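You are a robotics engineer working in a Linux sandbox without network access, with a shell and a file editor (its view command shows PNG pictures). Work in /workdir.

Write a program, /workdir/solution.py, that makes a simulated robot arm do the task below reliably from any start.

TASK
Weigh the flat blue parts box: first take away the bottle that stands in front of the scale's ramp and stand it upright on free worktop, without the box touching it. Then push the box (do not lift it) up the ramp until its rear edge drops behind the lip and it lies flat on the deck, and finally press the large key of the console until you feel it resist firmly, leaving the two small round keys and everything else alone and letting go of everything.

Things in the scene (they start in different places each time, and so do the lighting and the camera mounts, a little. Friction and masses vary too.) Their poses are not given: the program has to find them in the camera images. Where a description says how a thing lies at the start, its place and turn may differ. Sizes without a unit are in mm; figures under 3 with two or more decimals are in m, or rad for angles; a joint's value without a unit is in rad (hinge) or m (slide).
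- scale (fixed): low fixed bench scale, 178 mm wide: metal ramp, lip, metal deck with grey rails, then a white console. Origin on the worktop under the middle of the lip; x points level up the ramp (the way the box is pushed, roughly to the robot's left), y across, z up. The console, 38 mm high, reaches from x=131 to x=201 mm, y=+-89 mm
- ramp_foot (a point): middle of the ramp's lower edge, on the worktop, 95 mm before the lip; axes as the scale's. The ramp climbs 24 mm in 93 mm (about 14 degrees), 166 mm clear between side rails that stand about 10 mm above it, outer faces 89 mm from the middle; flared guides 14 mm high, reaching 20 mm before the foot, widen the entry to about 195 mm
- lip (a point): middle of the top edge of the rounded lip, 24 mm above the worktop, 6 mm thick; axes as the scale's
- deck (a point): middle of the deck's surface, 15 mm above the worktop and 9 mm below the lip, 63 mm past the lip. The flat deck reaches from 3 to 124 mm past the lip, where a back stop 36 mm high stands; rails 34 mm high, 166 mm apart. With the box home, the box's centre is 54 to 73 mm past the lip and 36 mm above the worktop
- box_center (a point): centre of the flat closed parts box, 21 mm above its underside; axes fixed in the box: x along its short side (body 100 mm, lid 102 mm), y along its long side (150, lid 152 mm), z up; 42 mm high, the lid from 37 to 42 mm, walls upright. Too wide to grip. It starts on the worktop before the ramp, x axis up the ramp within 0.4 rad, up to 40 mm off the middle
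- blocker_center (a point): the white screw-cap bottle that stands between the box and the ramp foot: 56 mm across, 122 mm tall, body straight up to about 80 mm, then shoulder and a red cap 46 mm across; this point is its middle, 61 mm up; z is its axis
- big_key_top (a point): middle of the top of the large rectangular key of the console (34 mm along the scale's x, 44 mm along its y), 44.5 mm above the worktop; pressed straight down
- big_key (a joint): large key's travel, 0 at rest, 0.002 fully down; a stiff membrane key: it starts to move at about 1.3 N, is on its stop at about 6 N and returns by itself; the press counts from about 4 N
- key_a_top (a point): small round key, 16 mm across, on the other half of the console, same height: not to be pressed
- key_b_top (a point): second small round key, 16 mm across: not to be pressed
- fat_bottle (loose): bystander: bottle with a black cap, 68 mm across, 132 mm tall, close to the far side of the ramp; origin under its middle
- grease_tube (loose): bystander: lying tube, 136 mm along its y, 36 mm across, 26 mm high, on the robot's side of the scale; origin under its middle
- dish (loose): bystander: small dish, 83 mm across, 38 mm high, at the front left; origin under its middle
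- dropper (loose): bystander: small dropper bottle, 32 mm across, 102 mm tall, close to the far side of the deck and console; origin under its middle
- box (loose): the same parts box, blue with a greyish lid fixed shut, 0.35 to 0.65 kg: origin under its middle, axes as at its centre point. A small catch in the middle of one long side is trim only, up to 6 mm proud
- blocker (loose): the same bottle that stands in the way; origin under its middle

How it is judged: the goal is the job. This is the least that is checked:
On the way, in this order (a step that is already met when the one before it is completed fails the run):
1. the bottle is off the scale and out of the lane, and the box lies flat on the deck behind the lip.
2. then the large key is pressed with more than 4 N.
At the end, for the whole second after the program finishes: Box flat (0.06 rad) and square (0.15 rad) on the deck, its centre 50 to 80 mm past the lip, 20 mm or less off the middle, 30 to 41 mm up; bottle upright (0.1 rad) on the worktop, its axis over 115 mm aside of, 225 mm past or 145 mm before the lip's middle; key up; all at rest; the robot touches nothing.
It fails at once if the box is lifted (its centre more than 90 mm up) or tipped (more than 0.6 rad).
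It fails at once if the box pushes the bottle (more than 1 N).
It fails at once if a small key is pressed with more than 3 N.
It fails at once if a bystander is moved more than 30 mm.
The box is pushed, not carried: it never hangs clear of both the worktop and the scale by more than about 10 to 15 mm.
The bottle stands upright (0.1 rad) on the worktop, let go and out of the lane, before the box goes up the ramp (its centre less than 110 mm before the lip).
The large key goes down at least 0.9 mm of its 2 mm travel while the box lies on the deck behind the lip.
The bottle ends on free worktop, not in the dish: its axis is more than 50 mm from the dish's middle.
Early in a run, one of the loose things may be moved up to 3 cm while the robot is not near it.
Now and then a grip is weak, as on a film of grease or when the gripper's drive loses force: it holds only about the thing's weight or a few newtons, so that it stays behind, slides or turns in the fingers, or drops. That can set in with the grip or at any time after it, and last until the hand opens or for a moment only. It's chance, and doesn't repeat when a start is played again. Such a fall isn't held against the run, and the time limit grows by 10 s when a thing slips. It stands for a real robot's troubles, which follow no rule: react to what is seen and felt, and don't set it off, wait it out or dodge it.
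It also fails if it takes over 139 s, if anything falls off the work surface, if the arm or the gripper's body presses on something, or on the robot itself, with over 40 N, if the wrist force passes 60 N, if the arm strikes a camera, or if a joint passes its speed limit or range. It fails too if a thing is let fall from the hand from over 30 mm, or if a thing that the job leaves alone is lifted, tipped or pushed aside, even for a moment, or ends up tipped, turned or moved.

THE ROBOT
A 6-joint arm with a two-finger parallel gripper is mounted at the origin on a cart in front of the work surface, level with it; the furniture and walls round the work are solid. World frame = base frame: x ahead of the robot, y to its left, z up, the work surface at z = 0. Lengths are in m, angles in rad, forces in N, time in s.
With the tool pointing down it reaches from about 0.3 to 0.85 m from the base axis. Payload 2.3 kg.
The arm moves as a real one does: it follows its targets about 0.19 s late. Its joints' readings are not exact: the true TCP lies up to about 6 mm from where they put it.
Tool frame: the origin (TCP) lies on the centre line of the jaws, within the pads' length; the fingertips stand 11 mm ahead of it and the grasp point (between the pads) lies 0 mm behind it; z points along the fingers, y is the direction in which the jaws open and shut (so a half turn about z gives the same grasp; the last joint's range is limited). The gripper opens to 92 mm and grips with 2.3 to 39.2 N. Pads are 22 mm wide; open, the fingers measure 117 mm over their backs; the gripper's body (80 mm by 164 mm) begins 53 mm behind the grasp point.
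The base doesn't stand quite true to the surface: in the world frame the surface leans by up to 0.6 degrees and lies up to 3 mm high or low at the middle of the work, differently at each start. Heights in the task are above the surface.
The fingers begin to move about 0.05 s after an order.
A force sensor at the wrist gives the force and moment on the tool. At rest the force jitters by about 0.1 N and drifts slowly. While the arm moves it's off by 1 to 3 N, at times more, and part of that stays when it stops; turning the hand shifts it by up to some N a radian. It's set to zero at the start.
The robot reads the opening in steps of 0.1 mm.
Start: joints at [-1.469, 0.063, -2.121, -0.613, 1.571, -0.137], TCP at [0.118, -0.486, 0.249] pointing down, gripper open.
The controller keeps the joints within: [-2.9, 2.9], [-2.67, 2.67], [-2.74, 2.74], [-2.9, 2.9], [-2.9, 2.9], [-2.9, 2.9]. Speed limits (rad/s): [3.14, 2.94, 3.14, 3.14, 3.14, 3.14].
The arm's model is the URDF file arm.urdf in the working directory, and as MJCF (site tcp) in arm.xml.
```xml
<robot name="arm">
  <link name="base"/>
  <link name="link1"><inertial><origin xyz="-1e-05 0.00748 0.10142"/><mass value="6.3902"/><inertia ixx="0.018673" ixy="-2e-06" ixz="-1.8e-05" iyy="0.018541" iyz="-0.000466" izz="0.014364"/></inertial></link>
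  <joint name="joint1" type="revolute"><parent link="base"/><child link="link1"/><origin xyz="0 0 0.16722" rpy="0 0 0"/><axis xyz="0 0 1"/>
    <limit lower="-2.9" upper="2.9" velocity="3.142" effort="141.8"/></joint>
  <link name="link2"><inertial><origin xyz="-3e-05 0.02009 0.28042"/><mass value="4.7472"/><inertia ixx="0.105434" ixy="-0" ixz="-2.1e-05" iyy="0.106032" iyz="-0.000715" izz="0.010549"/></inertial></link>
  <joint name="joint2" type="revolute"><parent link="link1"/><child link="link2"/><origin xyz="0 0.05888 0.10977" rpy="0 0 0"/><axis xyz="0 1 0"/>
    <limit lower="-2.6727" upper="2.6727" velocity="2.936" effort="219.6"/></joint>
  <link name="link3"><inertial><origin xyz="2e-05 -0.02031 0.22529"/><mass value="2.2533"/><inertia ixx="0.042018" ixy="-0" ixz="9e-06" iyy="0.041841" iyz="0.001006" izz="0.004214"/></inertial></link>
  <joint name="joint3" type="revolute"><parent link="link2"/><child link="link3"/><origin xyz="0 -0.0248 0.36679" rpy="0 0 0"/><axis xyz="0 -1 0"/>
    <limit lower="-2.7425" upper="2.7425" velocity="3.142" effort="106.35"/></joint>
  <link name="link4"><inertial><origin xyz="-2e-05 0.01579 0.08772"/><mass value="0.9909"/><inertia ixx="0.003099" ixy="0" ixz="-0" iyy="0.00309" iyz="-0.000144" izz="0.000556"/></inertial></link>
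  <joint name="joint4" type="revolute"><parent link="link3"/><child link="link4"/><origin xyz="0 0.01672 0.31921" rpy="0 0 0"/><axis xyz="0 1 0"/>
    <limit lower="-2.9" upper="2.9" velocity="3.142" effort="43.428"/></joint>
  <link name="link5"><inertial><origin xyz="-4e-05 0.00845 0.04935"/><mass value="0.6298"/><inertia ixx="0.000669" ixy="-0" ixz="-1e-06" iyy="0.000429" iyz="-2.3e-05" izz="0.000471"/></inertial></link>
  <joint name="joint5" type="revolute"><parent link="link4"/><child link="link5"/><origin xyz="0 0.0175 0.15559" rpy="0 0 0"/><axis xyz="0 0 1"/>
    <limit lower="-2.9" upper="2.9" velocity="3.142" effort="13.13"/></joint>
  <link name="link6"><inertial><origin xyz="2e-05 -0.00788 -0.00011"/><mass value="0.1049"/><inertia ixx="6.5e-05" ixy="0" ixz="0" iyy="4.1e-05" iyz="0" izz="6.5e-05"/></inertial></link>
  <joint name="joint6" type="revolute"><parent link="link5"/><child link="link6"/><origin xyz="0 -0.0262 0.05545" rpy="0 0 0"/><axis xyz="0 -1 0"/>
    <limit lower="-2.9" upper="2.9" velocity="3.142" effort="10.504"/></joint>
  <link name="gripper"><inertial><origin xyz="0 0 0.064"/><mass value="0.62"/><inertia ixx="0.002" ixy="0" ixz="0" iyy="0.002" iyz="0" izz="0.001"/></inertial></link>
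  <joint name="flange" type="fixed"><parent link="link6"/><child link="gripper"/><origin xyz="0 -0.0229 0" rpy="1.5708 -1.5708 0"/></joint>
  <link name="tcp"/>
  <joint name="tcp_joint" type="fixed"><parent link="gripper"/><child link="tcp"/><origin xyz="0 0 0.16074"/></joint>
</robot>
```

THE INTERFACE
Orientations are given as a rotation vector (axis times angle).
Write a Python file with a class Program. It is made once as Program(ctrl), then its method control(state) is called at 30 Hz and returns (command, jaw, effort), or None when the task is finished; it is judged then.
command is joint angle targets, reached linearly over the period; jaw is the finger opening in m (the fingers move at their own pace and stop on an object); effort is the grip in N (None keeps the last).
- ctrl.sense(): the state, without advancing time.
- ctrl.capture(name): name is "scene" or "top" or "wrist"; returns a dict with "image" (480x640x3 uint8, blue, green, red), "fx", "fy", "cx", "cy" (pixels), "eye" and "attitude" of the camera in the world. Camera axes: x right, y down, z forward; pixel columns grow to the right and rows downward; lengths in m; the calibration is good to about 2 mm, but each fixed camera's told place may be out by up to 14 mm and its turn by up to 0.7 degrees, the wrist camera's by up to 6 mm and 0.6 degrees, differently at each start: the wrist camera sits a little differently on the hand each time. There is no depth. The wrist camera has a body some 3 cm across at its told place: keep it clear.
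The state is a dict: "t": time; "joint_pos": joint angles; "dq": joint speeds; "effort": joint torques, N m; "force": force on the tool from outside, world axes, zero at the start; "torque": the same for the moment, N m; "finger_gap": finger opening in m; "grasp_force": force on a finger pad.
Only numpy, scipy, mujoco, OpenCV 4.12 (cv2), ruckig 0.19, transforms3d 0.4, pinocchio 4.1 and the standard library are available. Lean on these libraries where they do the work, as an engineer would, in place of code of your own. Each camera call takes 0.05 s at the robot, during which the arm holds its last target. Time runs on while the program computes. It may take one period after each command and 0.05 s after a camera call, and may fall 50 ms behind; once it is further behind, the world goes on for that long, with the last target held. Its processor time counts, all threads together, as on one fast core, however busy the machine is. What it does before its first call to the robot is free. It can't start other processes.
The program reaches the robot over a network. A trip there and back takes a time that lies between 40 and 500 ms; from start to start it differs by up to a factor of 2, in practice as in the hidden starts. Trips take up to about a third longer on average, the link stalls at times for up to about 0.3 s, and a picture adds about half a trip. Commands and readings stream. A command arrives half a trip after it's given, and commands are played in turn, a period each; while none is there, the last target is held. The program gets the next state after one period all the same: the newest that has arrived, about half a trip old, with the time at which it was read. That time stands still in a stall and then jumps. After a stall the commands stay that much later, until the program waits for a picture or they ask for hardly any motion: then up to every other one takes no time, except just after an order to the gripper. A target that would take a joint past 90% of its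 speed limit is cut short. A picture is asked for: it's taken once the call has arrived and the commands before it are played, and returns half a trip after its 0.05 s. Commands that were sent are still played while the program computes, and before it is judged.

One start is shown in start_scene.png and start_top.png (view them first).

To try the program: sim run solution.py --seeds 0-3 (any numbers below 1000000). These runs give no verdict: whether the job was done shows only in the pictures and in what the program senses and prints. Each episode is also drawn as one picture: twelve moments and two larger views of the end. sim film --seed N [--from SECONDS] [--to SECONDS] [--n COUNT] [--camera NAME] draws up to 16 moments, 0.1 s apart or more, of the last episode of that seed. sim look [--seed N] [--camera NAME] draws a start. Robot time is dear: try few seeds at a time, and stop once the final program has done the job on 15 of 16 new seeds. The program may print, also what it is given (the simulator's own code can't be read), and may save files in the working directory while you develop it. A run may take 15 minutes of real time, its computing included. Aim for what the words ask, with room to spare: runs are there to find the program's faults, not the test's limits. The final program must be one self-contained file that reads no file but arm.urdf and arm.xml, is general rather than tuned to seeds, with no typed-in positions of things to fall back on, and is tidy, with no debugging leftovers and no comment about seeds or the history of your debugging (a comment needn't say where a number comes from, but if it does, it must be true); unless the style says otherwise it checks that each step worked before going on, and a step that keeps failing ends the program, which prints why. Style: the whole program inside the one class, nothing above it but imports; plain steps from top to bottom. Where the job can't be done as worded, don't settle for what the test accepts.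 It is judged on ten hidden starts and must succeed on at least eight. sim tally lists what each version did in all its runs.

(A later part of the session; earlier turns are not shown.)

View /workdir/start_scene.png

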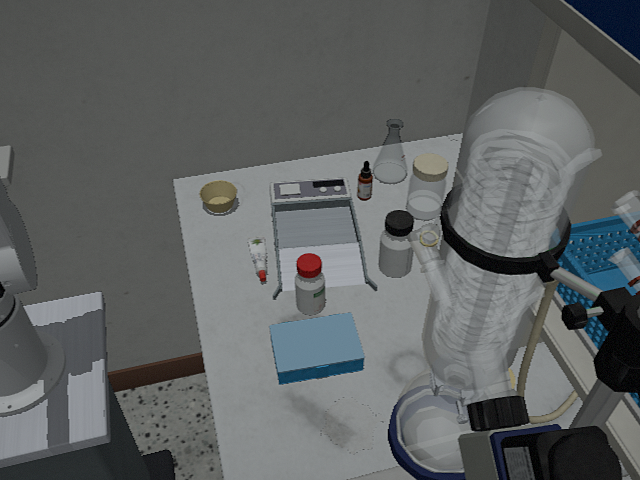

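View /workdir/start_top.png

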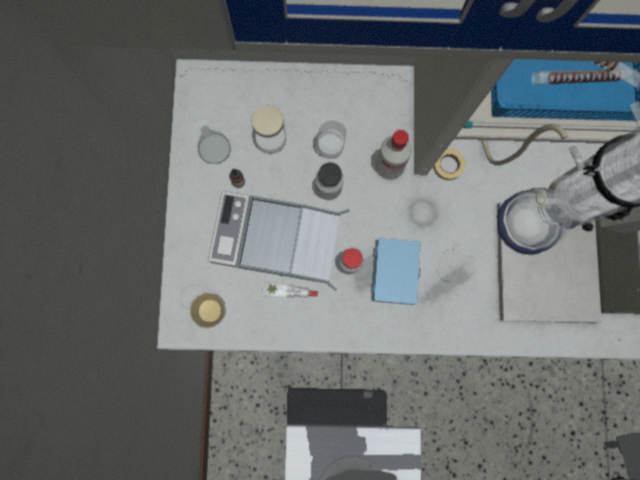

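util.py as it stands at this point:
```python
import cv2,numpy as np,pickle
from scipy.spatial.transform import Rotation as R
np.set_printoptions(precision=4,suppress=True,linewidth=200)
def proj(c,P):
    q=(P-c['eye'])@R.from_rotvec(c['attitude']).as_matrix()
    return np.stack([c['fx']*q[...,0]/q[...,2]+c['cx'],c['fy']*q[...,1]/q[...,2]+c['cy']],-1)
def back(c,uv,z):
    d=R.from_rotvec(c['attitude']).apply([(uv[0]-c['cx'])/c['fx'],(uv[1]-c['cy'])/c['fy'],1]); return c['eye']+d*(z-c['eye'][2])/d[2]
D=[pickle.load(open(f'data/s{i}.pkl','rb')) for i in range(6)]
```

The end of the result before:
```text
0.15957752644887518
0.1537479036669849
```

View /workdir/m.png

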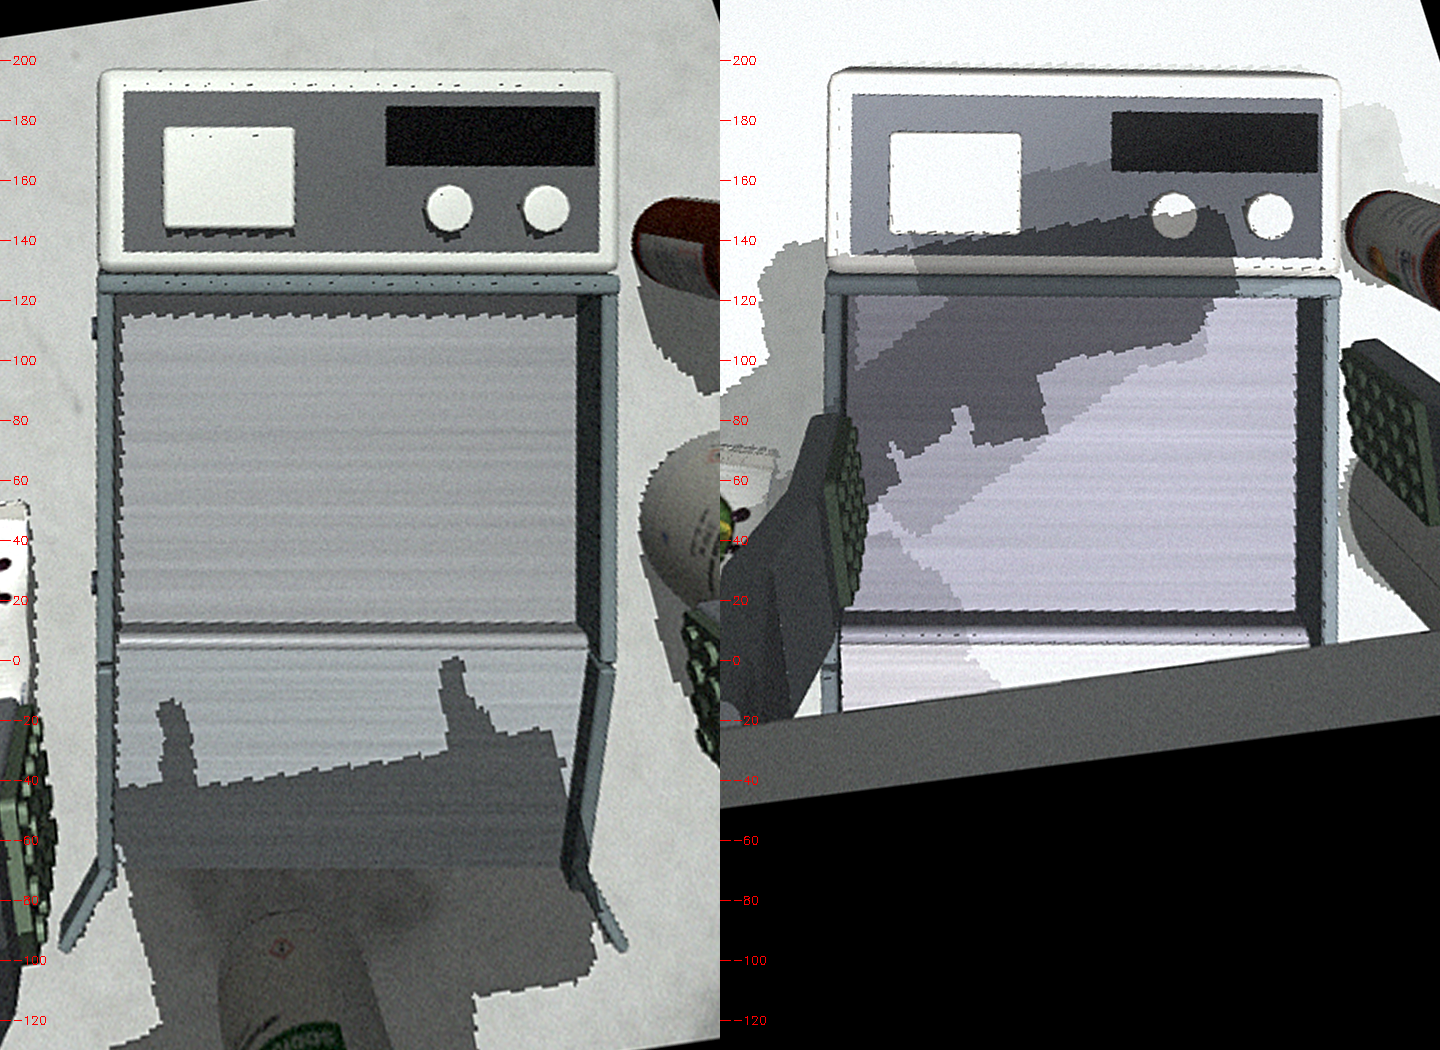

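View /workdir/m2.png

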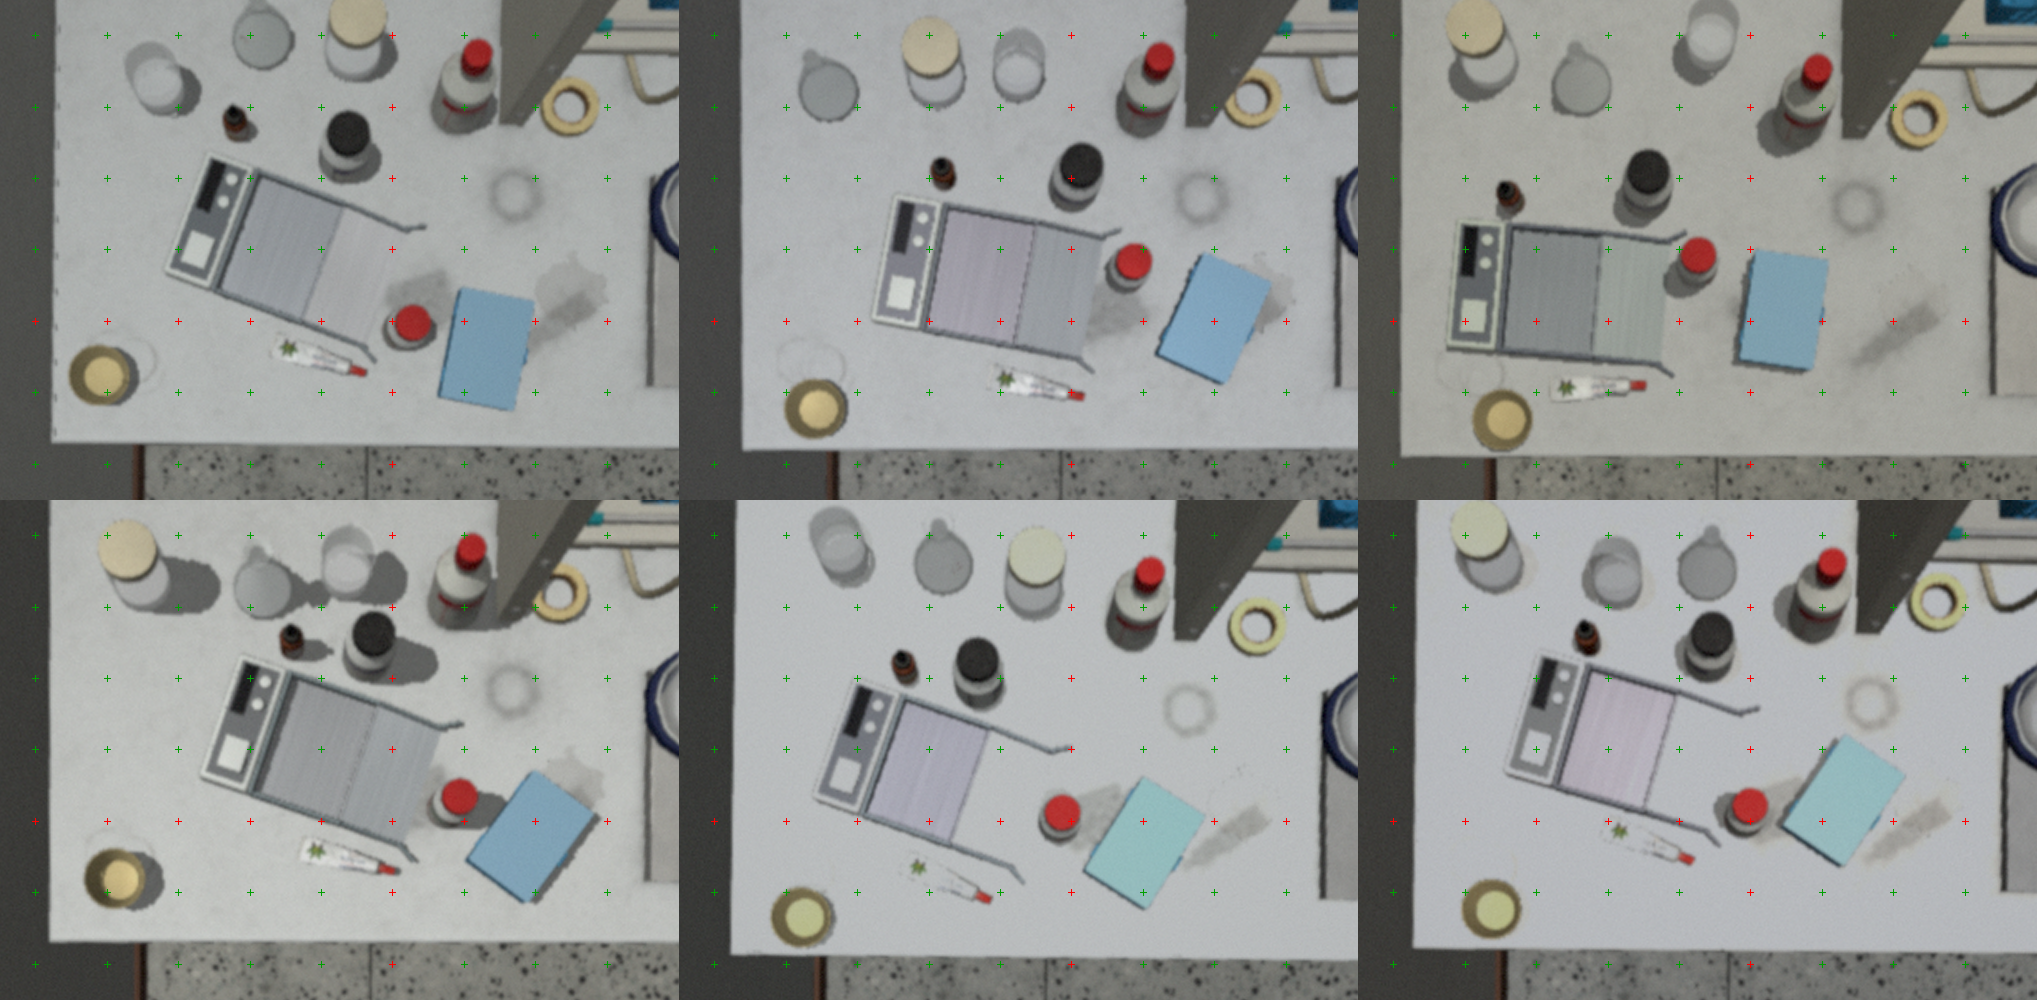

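```bash
cd /workdir; cat > solution.py <<'E'
import cv2
import mujoco
import numpy as np
import ruckig
from scipy import ndimage
from scipy.optimize import least_squares
from scipy.spatial.transform import Rotation


class Program:
    """Clears the bottle away, pushes the box onto the scale and presses the large key.

    Places are in the scale's frame (origin under the lip, x up the ramp) unless called world.
    A hand pose is (x, y, z, yaw) of the TCP, fingers down; at yaw 0 the wrist camera is on the
    +x side of the hand. Steps that move the arm are generators: one command per period.
    """

    PERIOD = 1 / 30
    OPEN = 0.092
    GRIP_FORCE = 20.0
    FINGERTIP = 0.011           # below the TCP
    FINGER_EDGE = 0.011         # from the TCP to a finger's narrow side
    FINGER_BACK = 0.012         # from the TCP to the back of a shut finger
    TRAVEL_Z = 0.19             # the fingertips clear the bottles
    LOOK_Z = 0.25
    CAP_GRIP_Z = 0.113
    CARRY_LIFT = 0.028          # the bottle clears the ramp's guides
    PUSH_Z = 0.027
    BOTTLE_RADIUS = 0.028
    CAP_WIDTH = 0.046
    BOX_HALF = np.array([0.051, 0.076])
    BOX_HOME_X = 0.064
    RAMP_FOOT_X = -0.095
    GUIDE_TIP = np.array([-0.115, 0.100])
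    LIP_Z = 0.024
    DECK_Z = 0.015
    KEY = np.array([0.1645, 0.0455, 0.0445])

    class Failed(Exception):
        """A step did not work and the job can't go on."""

    def __init__(self, ctrl):
        cv2.setNumThreads(1)
        self.ctrl = ctrl
        self.model = mujoco.MjModel.from_xml_path("arm.xml")
        self.data = mujoco.MjData(self.model)
        self.edge_points, self.edge_normals = self.scale_edges()
        self.scale = np.eye(4)      # the scale's frame in the world
        self.mount = np.eye(4)      # the true wrist camera in the frame of the told one
        self.state = ctrl.sense()
        self.joints = np.array(self.state["joint_pos"])
        self.start_joints = self.joints.copy()
        self.jaw = self.OPEN
        self.steps = self.job()

    def control(self, state):
        self.state = state
        try:
            return next(self.steps, None)
        except self.Failed as reason:
            print(f"Stopped: {reason}")
            return None

    # ------------------------------------------------------------------ the job

    def job(self):
        yield from self.locate_scale()
        top = yield from self.survey_bench()
        yield from self.clear_bottle(top)
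        box = yield from self.line_up_box(self.find_box(top))
        yield from self.push_box_home(box)
        yield from self.press_key()
        print("Done: bottle set aside, box on the deck, large key pressed.")

    def locate_scale(self):
        """Find the scale from above, then measure it and the camera mount from three sides."""
        self.scale = self.match_scale(self.capture("top"), self.transform(0.5, 0, 0, np.pi / 2), 0.5, 0.7)
        yield from self.swing(0.0)
        views = []
        for pose in [(0.12, -0.02, self.LOOK_Z, 0), (0.07, 0.02, self.LOOK_Z, -np.pi / 2),
                     (0.13, 0.02, self.LOOK_Z, -np.pi)]:
            yield from self.move([pose])
            yield from self.settle()
            views.append(self.capture("wrist"))
        self.scale, self.mount = self.fit_scale_and_mount(views)

    def survey_bench(self):
        """Swing the arm out of sight and return a fresh top view, tied to the scale seen in it."""
        ahead = self.hand_pose(np.r_[0.0, self.start_joints[1:]])
        yield from self.move([ahead])
        yield from self.swing(-1.1)
        yield from self.settle()
        top = self.capture("top")
        top["pose"] = np.linalg.inv(self.match_scale(top, self.scale, 0.3, 0.04)) @ top["pose"]
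        yield from self.swing(0.0)
        return top

    def clear_bottle(self, top):
        """Stand the bottle beside the lane, taking it anew wherever a slip leaves it."""
        box = self.find_box(top)
        bottle = self.find_bottle(top, (box[:2] + (self.RAMP_FOOT_X, 0)) / 2)
        room = self.map_room(top, box, bottle)
        box = yield from self.look_at_box(box)
        spot, yaw = self.choose_spot(room, box, bottle)
        bottle = yield from self.look_at_bottle(bottle, yaw)
        for _ in range(4):
            left_at = yield from self.carry_bottle(self.choose_route(room, box, bottle, spot), yaw)
            bottle = yield from self.look_at_bottle(left_at, yaw)
            if np.linalg.norm(bottle - spot) < 0.012:
                return
        raise self.Failed("the bottle could not be brought to its place")

    def carry_bottle(self, route, yaw):
        """Take the bottle by its cap along the route; return where the hand left it."""
        carry_z = self.CAP_GRIP_Z + self.CARRY_LIFT
        yield from self.move([(*route[0], self.CAP_GRIP_Z, yaw)], 0.1)
        yield from self.settle()
        yield from self.set_jaw(0.0)
        unloaded = yield from self.mean_force()
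        if not self.grip_lost():
            yield from self.move_to_height(carry_z, 0.06, self.grip_lost)
            yield from self.settle()
        if not self.grip_lost():
            yield from self.move([(*place, carry_z, yaw) for place in route[1:]], 0.08, self.grip_lost)
            yield from self.settle()
        if self.grip_lost():
            print("The grip on the bottle gave way.")
        if self.cap_between_fingers():
            yield from self.move_to_height(
                self.CAP_GRIP_Z - 0.004, 0.012,
                lambda: self.state["force"][2] - unloaded[2] > 2 or not self.cap_between_fingers())
            yield from self.settle()
        yield from self.set_jaw(self.OPEN)
        yield from self.move_to_height(self.TRAVEL_Z)
        return self.hand_pose(self.joints)[:2]

    def line_up_box(self, box):
        """Nudge the box on the worktop until it is square to the ramp and in its middle."""
        for _ in range(6):
            box = yield from self.look_at_box(box)
            if abs(box[2]) > 0.15:
                yield from self.square_box(box)
            elif abs(box[1]) > 0.008:
                yield from self.centre_box(box)
            else:
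                return box
        raise self.Failed("the box could not be lined up with the ramp")

    def square_box(self, box):
        """Push the rear wall with both fingers until it lies against both."""
        x, y = self.behind_box(box)
        end_x = self.squared_place(box)[0] - self.BOX_HALF[0] - self.FINGER_EDGE
        yield from self.push([(x, y, self.PUSH_Z, 0), (end_x, y, self.PUSH_Z, 0)], self.OPEN)

    def centre_box(self, box):
        """Push the middle of the outer side wall with the back of the shut fingers."""
        outward = np.sign(box[1]) * np.array([-np.sin(box[2]), np.cos(box[2])])
        touch = box[:2] + outward * (self.BOX_HALF[1] + self.FINGER_BACK)
        yield from self.push([(*(touch + outward * way), self.PUSH_Z, box[2])
                              for way in (0.018, -abs(box[1]))], 0.0)

    def push_box_home(self, box):
        """Push the box up the ramp and over the lip, the fingers rising with the ramp."""
        end_x = self.BOX_HOME_X - self.BOX_HALF[0] - self.FINGER_EDGE
        ramp_x = [self.RAMP_FOOT_X - self.FINGER_EDGE, -self.FINGER_EDGE]
        ramp_z = [self.PUSH_Z, self.PUSH_Z + self.LIP_Z - 0.004]
        entry_x = self.GUIDE_TIP[0] - 2 * self.BOX_HALF[0] - self.FINGER_EDGE
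        for _ in range(3):
            start = self.behind_box(box)
            places = [start] + [(x, 0) for x in (entry_x, *ramp_x, end_x) if x > start[0]]
            yield from self.push([(x, y, np.interp(x, ramp_x, ramp_z), 0) for x, y in places], self.OPEN)
            ahead = self.hand_pose(self.joints)[0] + self.FINGER_EDGE + self.BOX_HALF[0]
            box = yield from self.look_at_box((ahead, 0))
            if box[0] > 0.057 and abs(box[1]) < 0.015 and abs(box[2]) < 0.08:
                return
            end_x += 0.003
        raise self.Failed("the box does not lie behind the lip")

    def press_key(self):
        """Feel for the large key with the shut fingertips and press it onto its stop."""
        x, y, key_z = self.KEY + (0, 0, self.FINGERTIP)
        self.jaw = 0.0
        # The camera is turned towards the deck, so that nothing juts out past the console.
        yield from self.move([(self.BOX_HOME_X, 0, self.TRAVEL_Z, -np.pi)])
        yield from self.move([(x, y, key_z + 0.07, -np.pi)])
        yield from self.move_to_height(key_z + 0.009)
        yield from self.settle()
        free = (yield from self.mean_force())[2]
        yield from self.move_to_height(key_z - 0.010, 0.002, lambda: self.state["force"][2] - free > 1.2)
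        for _ in range(15):
            yield from self.settle()
            force = (yield from self.mean_force())[2] - free
            if force > 8:
                break
            step = np.clip((9 - force) * 0.0002, 0.0003, 0.001)
            yield from self.move_to_height(self.hand_pose(self.joints)[2] - step)
        yield from self.move_to_height(key_z + 0.07)
        yield from self.settle()
        if force <= 8:
            raise self.Failed("the large key did not resist")

    # ------------------------------------------------------------------ parts of the steps

    def look_at_box(self, near):
        yield from self.move([(near[0] - 0.02, near[1] - 0.02, self.TRAVEL_Z, 0)])
        view = yield from self.wrist_view()
        return self.find_box(view, np.interp(near[0], [-0.145, -0.04], [0, self.DECK_Z]))

    def look_at_bottle(self, near, yaw):
        yield from self.move([(*near, self.TRAVEL_Z, yaw)])
        view = yield from self.wrist_view()
        return self.find_bottle(view, near)

    def push(self, path, jaw):
        """Come down at the path's start, follow it unless the box jams, back off and rise."""
        first = np.array(path[0])
        self.jaw = jaw
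        yield from self.move([(*first[:2], self.TRAVEL_Z, first[3])])
        yield from self.move_to_height(first[2] + 0.04)
        free = self.state["force"]

        def blocked(limit):
            return lambda: np.linalg.norm(self.state["force"] - free) > limit

        if (yield from self.move([first], 0.05, blocked(10))):
            if not (yield from self.move(path[1:], 0.045, blocked(22))):
                print("The box jammed.")
            back = np.r_[first[:2] - path[-1][:2], 0, 0]
            yield from self.move([self.hand_pose(self.joints) + 0.012 * back / np.linalg.norm(back)])
        yield from self.move_to_height(self.TRAVEL_Z)
        self.jaw = self.OPEN

    def behind_box(self, box):
        """Where the open fingers can come down behind the box's rear wall."""
        x, y, yaw = box
        reach = self.BOX_HALF @ (np.cos(yaw), abs(np.sin(yaw)))
        return x - reach - self.FINGER_EDGE - 0.014, y - 0.5 * self.BOX_HALF[0] * np.sin(yaw)

    @staticmethod
    def squared_place(box):
        """Where the box's centre gets to while it is being squared."""
        return np.array([box[0] + 0.07 * abs(box[2]), box[1]])

    def cap_between_fingers(self):
        return abs(self.state["finger_gap"] - self.CAP_WIDTH) < 0.007

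    def grip_lost(self):
        return not self.cap_between_fingers() or self.state["grasp_force"] < 0.4 * self.GRIP_FORCE

    # ------------------------------------------------------------------ finding room for the bottle

    def map_room(self, top, box, bottle):
        """Return room(places): their distances to anything unknown, and to what may be tall."""
        cell, corner = 0.002, np.array([-0.5, -0.4])
        grid = corner + cell * np.moveaxis(np.mgrid[:320, :400], 0, -1)
        x, y = grid[..., 0], grid[..., 1]
        picture = np.log(cv2.GaussianBlur(self.rectify(top, grid, 0.0), (0, 0), 1.0) + 8)
        picture -= np.median(picture[(x > -0.35) & (x < -0.1) & (abs(y) < 0.2)], axis=0)
        shade = picture.mean(axis=2)
        taken = ((np.ptp(picture, axis=2) > 0.16) | (shade < -0.45)
                 | (ndimage.gaussian_gradient_magnitude(shade, 0.8) > 0.045))
        known = ((x > self.GUIDE_TIP[0]) & (abs(y) < np.interp(x, [-0.115, -0.095], [0.1, 0.09]))).astype(np.uint8)
        for points in (self.box_corners(box, 0.0), self.cylinder(bottle, self.BOTTLE_RADIUS, 0.0, 0.122)):
            cells = (self.on_plane(top, self.project(top, points), 0.0) - corner) / cell
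            cv2.fillConvexPoly(known, cv2.convexHull(np.int32(cells[:, ::-1].round())), 1)
        taken = ndimage.binary_opening(taken & (ndimage.distance_transform_edt(known == 0) > 5))
        # On the robot's side there is only the flat tube and the edge of the bench.
        maps = [cell * ndimage.distance_transform_edt(~mask) for mask in (taken, taken & (y < -0.11))]
        return lambda places: [ndimage.map_coordinates(distances, ((places - corner) / cell).T, order=1)
                               for distances in maps]

    def choose_spot(self, room, box, bottle):
        """Return the place beside the lane, and the hand's yaw there, with the most room all round."""
        spots = np.array([(x, side * y) for x in np.arange(-0.3, -0.11, 0.005)
                          for y in np.arange(0.14, 0.2, 0.005) for side in (-1, 1)])
        squared = self.squared_place(box)
        gaps = [room(spots)[0], abs(spots[:, 1]) - 0.082, self.box_distance(spots, box),
                self.box_distance(spots, (*squared, 0))]
        hands = [self.behind_box(box), squared - (0.06, 0)]
        hands += [squared + (0, side * 0.106) for side in (-1, 1) if side * box[1] > -0.01]
        gaps += [self.rectangle_distance(spots - hand, (0.04, 0.082)) for hand in hands]
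        bottle_gap = np.min(gaps, axis=0) - self.BOTTLE_RADIUS
        choices = []
        for yaw in np.linspace(-0.75 * np.pi, 0, 7):
            discs = [((0, 0.045), 0.055), ((0, -0.045), 0.055), ((0.083, 0.02), 0.025)]
            hand_gaps = [room(spots + self.turned(centre, yaw))[1] - radius for centre, radius in discs]
            gap = np.min([bottle_gap, *hand_gaps], axis=0)
            merit = np.minimum(gap, 0.04) - 0.05 * np.linalg.norm(spots - bottle, axis=1) + 0.001 * yaw
            best = merit.argmax()
            choices.append((merit[best], gap[best], best, yaw))
        _, gap, best, yaw = max(choices)
        if gap < 0.008:
            raise self.Failed("there is no free worktop for the bottle")
        return spots[best], yaw

    def choose_route(self, room, box, bottle, spot):
        """Return start, bend and end of the way that keeps farthest from box, guides and clutter."""
        def crowding(route):
            legs = [np.linspace(a, b, 20) for a, b in zip(route, route[1:])]
            places = np.vstack(legs)
            guide = np.linalg.norm(places - self.GUIDE_TIP * (1, np.sign(spot[1])), axis=1)
            gaps = np.array([self.box_distance(places, box), guide + 0.015, room(places)[0] + 0.015,
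                             self.RAMP_FOOT_X - places[:, 0] + 0.025])
            return np.exp(-gaps[:, 1:] / 0.01).sum(axis=0) @ np.linalg.norm(np.diff(places, axis=0), axis=1)

        bends = [(x, y) for x in np.arange(-0.18, -0.1, 0.005) for y in np.linspace(bottle[1], spot[1], 7)[1:-1]]
        return min((np.array([bottle, bend, spot]) for bend in bends), key=crowding)

    def box_distance(self, places, box):
        return self.rectangle_distance(self.turned(places - box[:2], -box[2]), self.BOX_HALF)

    @staticmethod
    def rectangle_distance(places, half_sides):
        return np.linalg.norm(np.maximum(abs(places) - half_sides, 0), axis=1)

    # ------------------------------------------------------------------ seeing the scale

    def scale_edges(self):
        """Points on the scale's clear edges, and at each the level direction from dark to light."""
        lines = []
        for (x, y, z), half_x, half_y, light_outside in [((0.166, 0, 0.0385), 0.027, 0.081, 1),       # grey panel
                                                         ((0.178, -0.044, 0.039), 0.010, 0.0355, 1),  # display
                                                         (self.KEY, 0.017, 0.022, -1)]:
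            for side in (-1, 1):
                across, along = x + side * half_x, y + side * half_y
                lines.append(((across, y - half_y, z), (across, y + half_y, z), (side * light_outside, 0, 0)))
                lines.append(((x - half_x, along, z), (x + half_x, along, z), (0, side * light_outside, 0)))
        for side in (-1, 1):                                                                          # rails
            lines.append(((0, side * 0.089, 0.033), (0.124, side * 0.089, 0.033), (0, side, 0)))
            lines.append(((-0.09, side * 0.089, 0.01), (0, side * 0.089, 0.033), (0, side, 0)))
        points, normals = [], []
        for a, b, normal in lines:
            samples = np.linspace(a, b, int(np.linalg.norm(np.subtract(b, a)) / 0.003))[1:-1]
            points += list(samples)
            normals += [normal] * len(samples)
        return np.array(points), np.array(normals, float)

    def match_scale(self, view, guess, reach, turn):
        """Slide and turn the scale's edges over the view around a guess; return the best frame."""
        cell = 0.002
        grid = cell * np.moveaxis(np.mgrid[:round(2 * reach / cell), :round(2 * reach / cell)], 0, -1) - reach
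        local = dict(view, pose=np.linalg.inv(guess) @ view["pose"])
        shade = np.log(self.rectify(local, grid, 0.038).mean(axis=2) + 8)
        slope = np.dstack(np.gradient(cv2.GaussianBlur(shade, (0, 0), 1.0)))
        slope /= np.linalg.norm(slope, axis=2, keepdims=True) + 0.02
        high = self.edge_points[:, 2] > 0.03
        matches = []
        for yaw in np.linspace(-turn, turn, max(9, round(2 * turn / 0.03))):
            cells = np.int32((self.turned(self.edge_points[high, :2], yaw) / cell).round())
            first = cells.min(axis=0)
            template = np.zeros((*(np.ptp(cells, axis=0) + 1), 2), np.float32)
            template[tuple((cells - first).T)] = self.turned(self.edge_normals[high, :2], yaw)
            _, score, _, at = cv2.minMaxLoc(cv2.matchTemplate(slope, template, cv2.TM_CCORR))
            matches.append((score / high.sum(), *((at[::-1] - first) * cell - reach), yaw))
        score, x, y, yaw = max(matches)
        if score < 0.35:
            raise self.Failed("the scale is not to be seen")
        return guess @ self.transform(x, y, 0, yaw)

    def fit_scale_and_mount(self, views):
        """Fit the scale's frame and the error of the wrist camera's mount to the edges in all views."""
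        frames = [self.match_scale(view, self.scale, 0.26, 0.06) for view in views]
        spread = np.array([0.05, 0.05, 0.004, 0.1, 0.004, 0.004, 0.003, 0.003, 0.003, 0.006, 0.006, 0.006])

        def unpack(values):
            mount = self.transform(*values[6:])
            return (frames[0] @ self.transform(*values[:6]), mount,
                    [dict(view, pose=view["pose"] @ mount) for view in views])

        def misfit(values):
            scale, _, corrected = unpack(values)
            points = self.apply(scale, self.edge_points)
            return np.concatenate([((self.project(view, points) - pixels) * normals).sum(axis=1)[seen]
                                   for view, (pixels, normals, seen) in zip(corrected, edges)])

        values = np.zeros(12)
        edges = [self.trace_edges(view, frame, 6) for view, frame in zip(views, frames)]
        for search in (4, 3, 3):
            values = least_squares(lambda v: np.r_[misfit(v), 2 * v / spread], values,
                                   x_scale=spread, loss="soft_l1", max_nfev=20).x
            scale, mount, corrected = unpack(values)
            edges = [self.trace_edges(view, scale, search) for view in corrected]
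        if (abs(misfit(values)) < 1.5).sum() < 0.45 * len(views) * len(self.edge_points):
            raise self.Failed("the wrist views of the scale do not agree")
        return scale, mount

    def trace_edges(self, view, scale, search):
        """For each edge point: the pixel of the steepest rise nearby, its direction, and if it is clear."""
        pixels = self.project(view, self.apply(scale, self.edge_points))
        normals = self.project(view, self.apply(scale, self.edge_points + 0.001 * self.edge_normals)) - pixels
        normals /= np.linalg.norm(normals, axis=1, keepdims=True)
        shade = cv2.GaussianBlur(np.log(view["image"].mean(axis=2) + 8), (0, 0), 0.9)
        offsets = np.arange(-search, search + 0.1, 0.25)
        samples = pixels[:, None] + offsets[:, None] * normals[:, None]
        ahead, behind = (cv2.remap(shade, np.float32(samples + way * normals[:, None]), None, cv2.INTER_LINEAR)
                         for way in (0.7, -0.7))
        rise = ahead - behind
        best = offsets[rise.argmax(axis=1)]
        inside = np.all((pixels > search + 2) & (pixels < np.array(shade.shape[::-1]) - search - 3), axis=1)
        return pixels + best[:, None] * normals, normals, inside & (rise.max(axis=1) > 0.08) & (abs(best) < search)

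    # ------------------------------------------------------------------ seeing the box and the bottle

    def find_box(self, view, floor=0.0):
        """Return (x, y, yaw) of the blue box standing at the given height."""
        blue, green, red = self.log_colours(view)
        fits = []
        for outline in self.outlines((blue - red > 0.13) & (green - red > 0.11)):
            flat = np.float32(self.on_plane(view, outline, floor + 0.042))
            centre, sides, degrees = cv2.minAreaRect(flat)
            if 0.008 < cv2.contourArea(flat) < 0.03 and abs(centre[1]) < 0.15:
                yaw = np.radians((degrees + 90 * (sides[0] > sides[1]) + 90) % 180 - 90)
                fits.append(self.fit_outline(view, outline, lambda box: self.box_corners(box, floor), (*centre, yaw)))
        fits = [(box, share) for box, share in fits if share > 0.5]
        if not fits:
            raise self.Failed("the box is not to be seen")
        return max(fits, key=lambda fit: fit[1])[0]

    def find_bottle(self, view, near):
        """Return (x, y) of the nearest red cap that has the size and shape of the upright bottle's."""
        blue, green, red = self.log_colours(view)
        found = []
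        for outline in self.outlines(red - np.maximum(blue, green) > 0.45):
            flat = np.float32(self.on_plane(view, outline, 0.122))
            if 0.0012 < cv2.contourArea(flat) < 0.003 and np.linalg.norm(flat.mean(axis=0) - near) < 0.13:
                place, share = self.fit_outline(
                    view, outline, lambda xy: self.cylinder(xy, self.CAP_WIDTH / 2, 0.104, 0.122), flat.mean(axis=0))
                if share > 0.6:
                    found.append(place)
        if not found:
            raise self.Failed("the bottle is not to be seen standing upright")
        return min(found, key=lambda place: np.linalg.norm(place - near))

    def fit_outline(self, view, outline, shape, guess):
        """Fit a convex shape's silhouette to an outline; return its pose and the share that fits."""
        def misfit(pose):
            pixels = self.project(view, shape(pose))
            hull = pixels[cv2.convexHull(np.float32(pixels), returnPoints=False)[:, 0]]
            normals = self.turned(np.roll(hull, -1, axis=0) - hull, -np.pi / 2)
            normals /= np.linalg.norm(normals, axis=1, keepdims=True)
            return (outline @ normals.T - (hull * normals).sum(axis=1)).max(axis=1)

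        fit = least_squares(misfit, np.array(guess, float), loss="cauchy", f_scale=3.0, x_scale="jac", max_nfev=30)
        return fit.x, np.mean(abs(fit.fun) < 5)

    def box_corners(self, box, floor):
        corners = box[:2] + self.turned(self.BOX_HALF * [(1, 1), (1, -1), (-1, -1), (-1, 1)], box[2])
        return np.array([(*corner, floor + z) for corner in corners for z in (0, 0.042)])

    @staticmethod
    def cylinder(centre, radius, bottom, top):
        angles = np.linspace(0, 2 * np.pi, 32, endpoint=False)
        ring = centre + radius * np.c_[np.cos(angles), np.sin(angles)]
        return np.vstack([np.c_[ring, np.full(len(ring), z)] for z in (bottom, top)])

    @staticmethod
    def log_colours(view):
        """The picture's log channels, with the tint of the light taken out."""
        colours = np.log(cv2.GaussianBlur(view["image"], (0, 0), 1.0) + 8)
        tint = colours[::4, ::4] - colours[::4, ::4].mean(axis=2, keepdims=True)
        return np.moveaxis(colours - np.median(tint, axis=(0, 1)), 2, 0)

    @staticmethod
    def outlines(mask):
        disc = cv2.getStructuringElement(cv2.MORPH_ELLIPSE, (7, 7))
        mask = cv2.morphologyEx(mask.astype(np.uint8), cv2.MORPH_OPEN, disc)
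        contours, _ = cv2.findContours(mask, cv2.RETR_EXTERNAL, cv2.CHAIN_APPROX_NONE)
        return [contour[:, 0].astype(float) for contour in contours if len(contour) > 30]

    # ------------------------------------------------------------------ cameras and frames

    def capture(self, name):
        """Return a view: the image, the lens and the camera's pose in the world."""
        shot = self.ctrl.capture(name)
        pose = self.transform(*shot["eye"], 0)
        pose[:3, :3] = Rotation.from_rotvec(shot["attitude"]).as_matrix()
        return {"image": np.float32(shot["image"]), "pose": pose,
                "focal": np.array([shot["fx"], shot["fy"]]), "centre": np.array([shot["cx"], shot["cy"]])}

    def wrist_view(self):
        """Return a wrist view at rest, with the camera's corrected pose in the scale's frame."""
        yield from self.settle()
        view = self.capture("wrist")
        return dict(view, pose=np.linalg.inv(self.scale) @ view["pose"] @ self.mount)

    def rectify(self, view, grid, z):
        """The view's colours at a grid of places on the level plane at height z."""
        pixels = self.project(view, np.dstack([grid, np.full(grid.shape[:2], z)]))
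        return cv2.remap(view["image"], np.float32(pixels), None, cv2.INTER_LINEAR, borderMode=cv2.BORDER_REPLICATE)

    @staticmethod
    def project(view, points):
        local = (points - view["pose"][:3, 3]) @ view["pose"][:3, :3]
        return view["centre"] + view["focal"] * local[..., :2] / local[..., 2:]

    @staticmethod
    def on_plane(view, pixels, z):
        eye = view["pose"][:3, 3]
        rays = np.c_[(pixels - view["centre"]) / view["focal"], np.ones(len(pixels))] @ view["pose"][:3, :3].T
        return eye[:2] + rays[:, :2] * (z - eye[2]) / rays[:, 2:]

    @staticmethod
    def transform(x, y, z, yaw, pitch=0.0, roll=0.0):
        frame = np.eye(4)
        frame[:3, :3] = Rotation.from_euler("ZYX", [yaw, pitch, roll]).as_matrix()
        frame[:3, 3] = x, y, z
        return frame

    @staticmethod
    def apply(frame, points):
        return points @ frame[:3, :3].T + frame[:3, 3]

    @staticmethod
    def turned(places, angle):
        cos, sin = np.cos(angle), np.sin(angle)
        return np.asarray(places) @ np.array([[cos, sin], [-sin, cos]])

    # ------------------------------------------------------------------ moving the arm

    def command(self):
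        return self.joints.copy(), self.jaw, self.GRIP_FORCE

    def move(self, poses, speed=0.35, stop=None):
        """Go along straight lines through the hand poses; return False if stop() ended the move."""
        path = np.array([self.hand_pose(self.joints), *poses])
        legs = np.linalg.norm(np.diff(path, axis=0) * (1, 1, 1, 0.19), axis=1)      # a radian counts as 0.19 m
        marks = np.r_[0, np.cumsum(legs)]
        for way in self.profile(marks[-1], speed, min(1.0, 6 * speed)):
            self.joints = self.solve_joints([np.interp(way, marks, column) for column in path.T])
            read_at = self.state["t"]
            yield self.command()
            while stop and self.state["t"] == read_at:      # no guarded motion while the link stalls
                yield self.command()
            if stop and stop():
                return False
        return True

    def move_to_height(self, z, speed=0.35, stop=None):
        x, y, _, yaw = self.hand_pose(self.joints)
        yield from self.move([(x, y, z, yaw)], speed, stop)

    def swing(self, angle):
        """Turn the first joint alone."""
        start = self.joints[0]
        for way in self.profile(angle - start, 1.4, 3.0):
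            self.joints[0] = start + way
            yield self.command()

    def set_jaw(self, opening):
        """Open or shut the fingers and wait until they have moved and come to rest."""
        self.jaw = opening
        gaps = [self.state["finger_gap"]]
        for _ in range(75):
            yield self.command()
            read_at = self.state["t"]
            yield self.command()
            if self.state["t"] > read_at:
                gaps.append(self.state["finger_gap"])
            if len(gaps) > 3 and abs(gaps[-1] - gaps[0]) > 0.005 and np.ptp(gaps[-3:]) < 0.0003:
                return
        raise self.Failed("the fingers do not move")

    def settle(self):
        """Hold the target until the readings show the arm at rest on it."""
        for _ in range(45):
            yield self.command()
            if abs(self.state["joint_pos"] - self.joints).max() < 0.002 and abs(self.state["dq"]).max() < 0.01:
                return

    def mean_force(self):
        forces = []
        for _ in range(6):
            yield self.command()
            forces.append(self.state["force"])
        return np.mean(forces, axis=0)

    def profile(self, length, speed, acceleration):
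        """The way covered at each period of a jerk-limited move from rest to rest."""
        request, trajectory = ruckig.InputParameter(1), ruckig.Trajectory(1)
        request.current_position, request.target_position = [0.0], [length]
        request.max_velocity, request.max_acceleration, request.max_jerk = [speed], [acceleration], [8 * acceleration]
        ruckig.Ruckig(1).calculate(request, trajectory)
        times = np.arange(self.PERIOD, trajectory.duration + self.PERIOD, self.PERIOD)
        return [trajectory.at_time(min(time, trajectory.duration))[0][0] for time in times]

    def tool_frame(self, joints):
        self.data.qpos[:] = joints
        mujoco.mj_kinematics(self.model, self.data)
        frame = np.eye(4)
        frame[:3, :3], frame[:3, 3] = self.data.site("tcp").xmat.reshape(3, 3), self.data.site("tcp").xpos
        return frame

    def hand_pose(self, joints):
        """The hand pose at these joint angles; yaw runs from -3/2 pi to 1/2 pi, as the last joint allows."""
        frame = np.linalg.inv(self.scale) @ self.tool_frame(joints)
        return np.r_[frame[:3, 3], np.arctan2(frame[0, 0], -frame[1, 0]) - np.pi / 2]

    def solve_joints(self, pose):
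        """Joint angles for a hand pose, by Newton steps from the present target."""
        goal = self.scale @ self.transform(*pose, roll=np.pi)
        joints, jacobian = self.joints.copy(), np.zeros((6, 6))
        for _ in range(20):
            frame = self.tool_frame(joints)
            error = np.r_[goal[:3, 3] - frame[:3, 3], Rotation.from_matrix(goal[:3, :3] @ frame[:3, :3].T).as_rotvec()]
            if abs(error).max() < 1e-6 and np.all(abs(joints) < self.model.jnt_range[:, 1] - 0.02):
                return joints
            mujoco.mj_comPos(self.model, self.data)
            mujoco.mj_jacSite(self.model, self.data, jacobian[:3], jacobian[3:], self.model.site("tcp").id)
            joints += np.linalg.solve(jacobian, error)
        raise self.Failed(f"the hand can't reach {np.round(pose, 3)}")
E
cat > t2.py <<'E'
from util import *
import time,sys
src=open('solution.py').read().replace("        if score < 0.35","        print('score',round(score,2))\n        if score < 0.35").replace("        return fit.x,","        print('fit',fit.x,np.mean(abs(fit.fun)<5),np.median(fit.fun))\n        return fit.x,").replace("        if (abs(misfit(values))","        print('inl',(abs(misfit(values))<1.5).sum()/len(views)/len(self.edge_points),values)\n        if (abs(misfit(values))")
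exec(src)
class C:
    def sense(s): return D[0][0]['st']
    def capture(s,n): return s.c
out=[]
for d in D:
    c=C(); p=Program(c)
    def V(i): c.c=d[i]; return p.capture('')
    t=time.time(); top=V(0); p.scale=p.match_scale(top,p.transform(.5,0,0,np.pi/2),.5,.7); print(time.time()-t,p.scale[:3,3],np.arctan2(p.scale[1,0],p.scale[0,0]))
    t=time.time(); p.scale,p.mount=p.fit_scale_and_mount([V(4)]); print(time.time()-t,p.scale[:3,3])
    top['pose']=np.linalg.inv(p.match_scale(top,p.scale,.3,.04))@top['pose']
    t=time.time(); box=p.find_box(top); b=p.find_bottle(top,(box[:2]+(-.095,0))/2)
    room=p.map_room(top,box,b); spot,yaw=p.choose_spot(room,box,b); r=p.choose_route(room,box,b,spot); print(spot,yaw,time.time()-t)
    w=V(2); w['pose']=np.linalg.inv(p.scale)@w['pose']; p.find_box(w); p.find_bottle(w,b)
    g=np.array([-.5,-.4])+.00125*np.moveaxis(np.mgrid[:500,:630],0,-1); im=p.rectify(top,g,0.).astype('u1')
    m=room(g.reshape(-1,2))[0].reshape(500,630)<.001; im[m]=im[m]//2+np.uint8([0,0,120])
    px=lambda q:tuple(np.int32((q-(-.5,-.4))/.00125)[::-1].tolist())
    for q in r: cv2.circle(im,px(q),22,(0,200,0),1)
    cv2.polylines(im,[np.array([px(spot+p.turned(k,yaw)) for k in [(.04,.082),(-.04,.082),(-.04,-.082),(.04,-.082),(.04,0),(.1,.02),(.04,.04)]])],True,(255,0,0))
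    out.append(im); print()
cv2.imwrite('m.png',np.vstack([np.hstack(out[:3]),np.hstack(out[3:])]))
E
python t2.py
```

View /workdir/m.png

```text
score 0.85
0.4984474182128906 [0.576 0.1   0.   ] 1.2055789354905486
score 0.82
inl 0.7138888888888889 [-0.0017 -0.0157  0.0034  0.0187 -0.0023  0.004  -0.     -0.0003  0.0012  0.0011  0.0407 -0.0198]
0.09044671058654785 [0.5805 0.0903 0.0034]
score 0.85
fit [-0.2514  0.0294  0.172 ] 1.0 -0.8902830768496415
fit [-0.1389  0.043 ] 1.0 -0.9832967044664542
[-0.215 -0.15 ] -0.39269908169872414 0.07412338256835938
fit [-0.243   0.0558  0.1632] 1.0 -1.8524419065009283
fit [-0.1312  0.0663] 1.0 -1.6707618046137327

score 0.8
0.4359259605407715 [0.544 0.068 0.   ] 1.357752848534027
score 0.77
inl 0.6722222222222223 [ 0.0052 -0.0017 -0.0058  0.0038  0.0053  0.0005 -0.      0.0003 -0.0014  0.0004  0.0012  0.0279]
0.08153557777404785 [ 0.5472  0.085  -0.0058]
score 0.8
fit [-0.2633 -0.0106 -0.2151] 1.0 -0.8056076185856682
fit [-0.1312 -0.0474] 1.0 -1.059914968767373
[-0.17  0.14] 0.0 0.05623817443847656
fit [-0.265   0.0025 -0.2381] 0.9398496240601504 -1.2332925135671786
fit [-0.1364 -0.0392] 1.0 -1.032067757029079

score 0.83
0.43966126441955566 [0.528 0.214 0.   ] 1.4490571963601138
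score 0.85
inl 0.8722222222222222 [ 0.004  -0.0038 -0.0023  0.006   0.002   0.0022 -0.      0.0003 -0.0009  0.001   0.0086  0.0164]
0.08140230178833008 [ 0.5401  0.2006 -0.0023]
score 0.84
fit [-0.2566 -0.0074 -0.0472] 1.0 -0.6891653831017948
fit [-0.1321 -0.0559] 1.0 -1.1614239456029054
[-0.14  0.14] 0.0 0.06503868103027344
fit [-0.2528  0.0047 -0.0634] 0.978891820580475 -0.6924137489885069
fit [-0.1289 -0.047 ] 0.7979094076655052 -1.7232048510395757

score 0.85
0.42615342140197754 [0.576 0.052 0.   ] 1.2360137180992443
score 0.68
inl 0.6555555555555556 [ 0.0012 -0.0048 -0.0015  0.0115  0.0018  0.0012 -0.      0.0002 -0.0007  0.0009  0.0056  0.0022]
0.0839235782623291 [ 0.5656  0.0442 -0.0015]
score 0.85
fit [-0.2568  0.0102 -0.287 ] 1.0 -0.4258133689056649
fit [-0.1406  0.0069] 1.0 -1.1078992869189506
[-0.225 -0.15 ] -2.356194490192345 0.054377079010009766
fit [-0.2511  0.028  -0.3049] 0.8937282229965157 -2.51949809885172
fit [-0.1347  0.0208] 1.0 -2.114616022454701

score 0.82
0.43834900856018066 [0.542 0.144 0.   ] 1.2055789354905486
score 0.64
inl 0.7277777777777777 [ 0.0039 -0.0076 -0.0044  0.0114  0.0058  0.0013 -0.      0.0003 -0.0013  0.0011  0.0179  0.016 ]
0.08646750450134277 [ 0.563   0.1447 -0.0044]
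score 0.81
fit [-0.25   -0.0107 -0.2146] 1.0 -1.0298353090878933
fit [-0.1281 -0.0005] 1.0 -0.9305095871516755
[-0.13  -0.145] -1.1780972450961724 0.05539274215698242
fit [-0.2577  0.0065 -0.2281] 1.0 -1.1481620868793954
fit [-0.1348  0.0136] 1.0 -1.5199761303987884

score 0.82
0.437117338180542 [0.588 0.126 0.   ] 1.26644850070794
score 0.7
inl 0.7194444444444444 [-0.0081 -0.0194 -0.0007  0.0419 -0.0012  0.0022 -0.0001  0.0001 -0.0004  0.0012  0.0328 -0.0338]
0.08362126350402832 [ 0.6033  0.1232 -0.0007]
score 0.83
fit [-0.258  -0.0111 -0.3096] 1.0 -1.0851617078722882
fit [-0.135   0.0468] 1.0 -0.9350484608428502
[-0.155  0.15 ] 0.0 0.0579221248626709
fit [-0.2555  0.0079 -0.3252] 0.6086261980830671 -4.098487489704752
fit [-0.1328  0.0594] 1.0 -2.390996184179869
```

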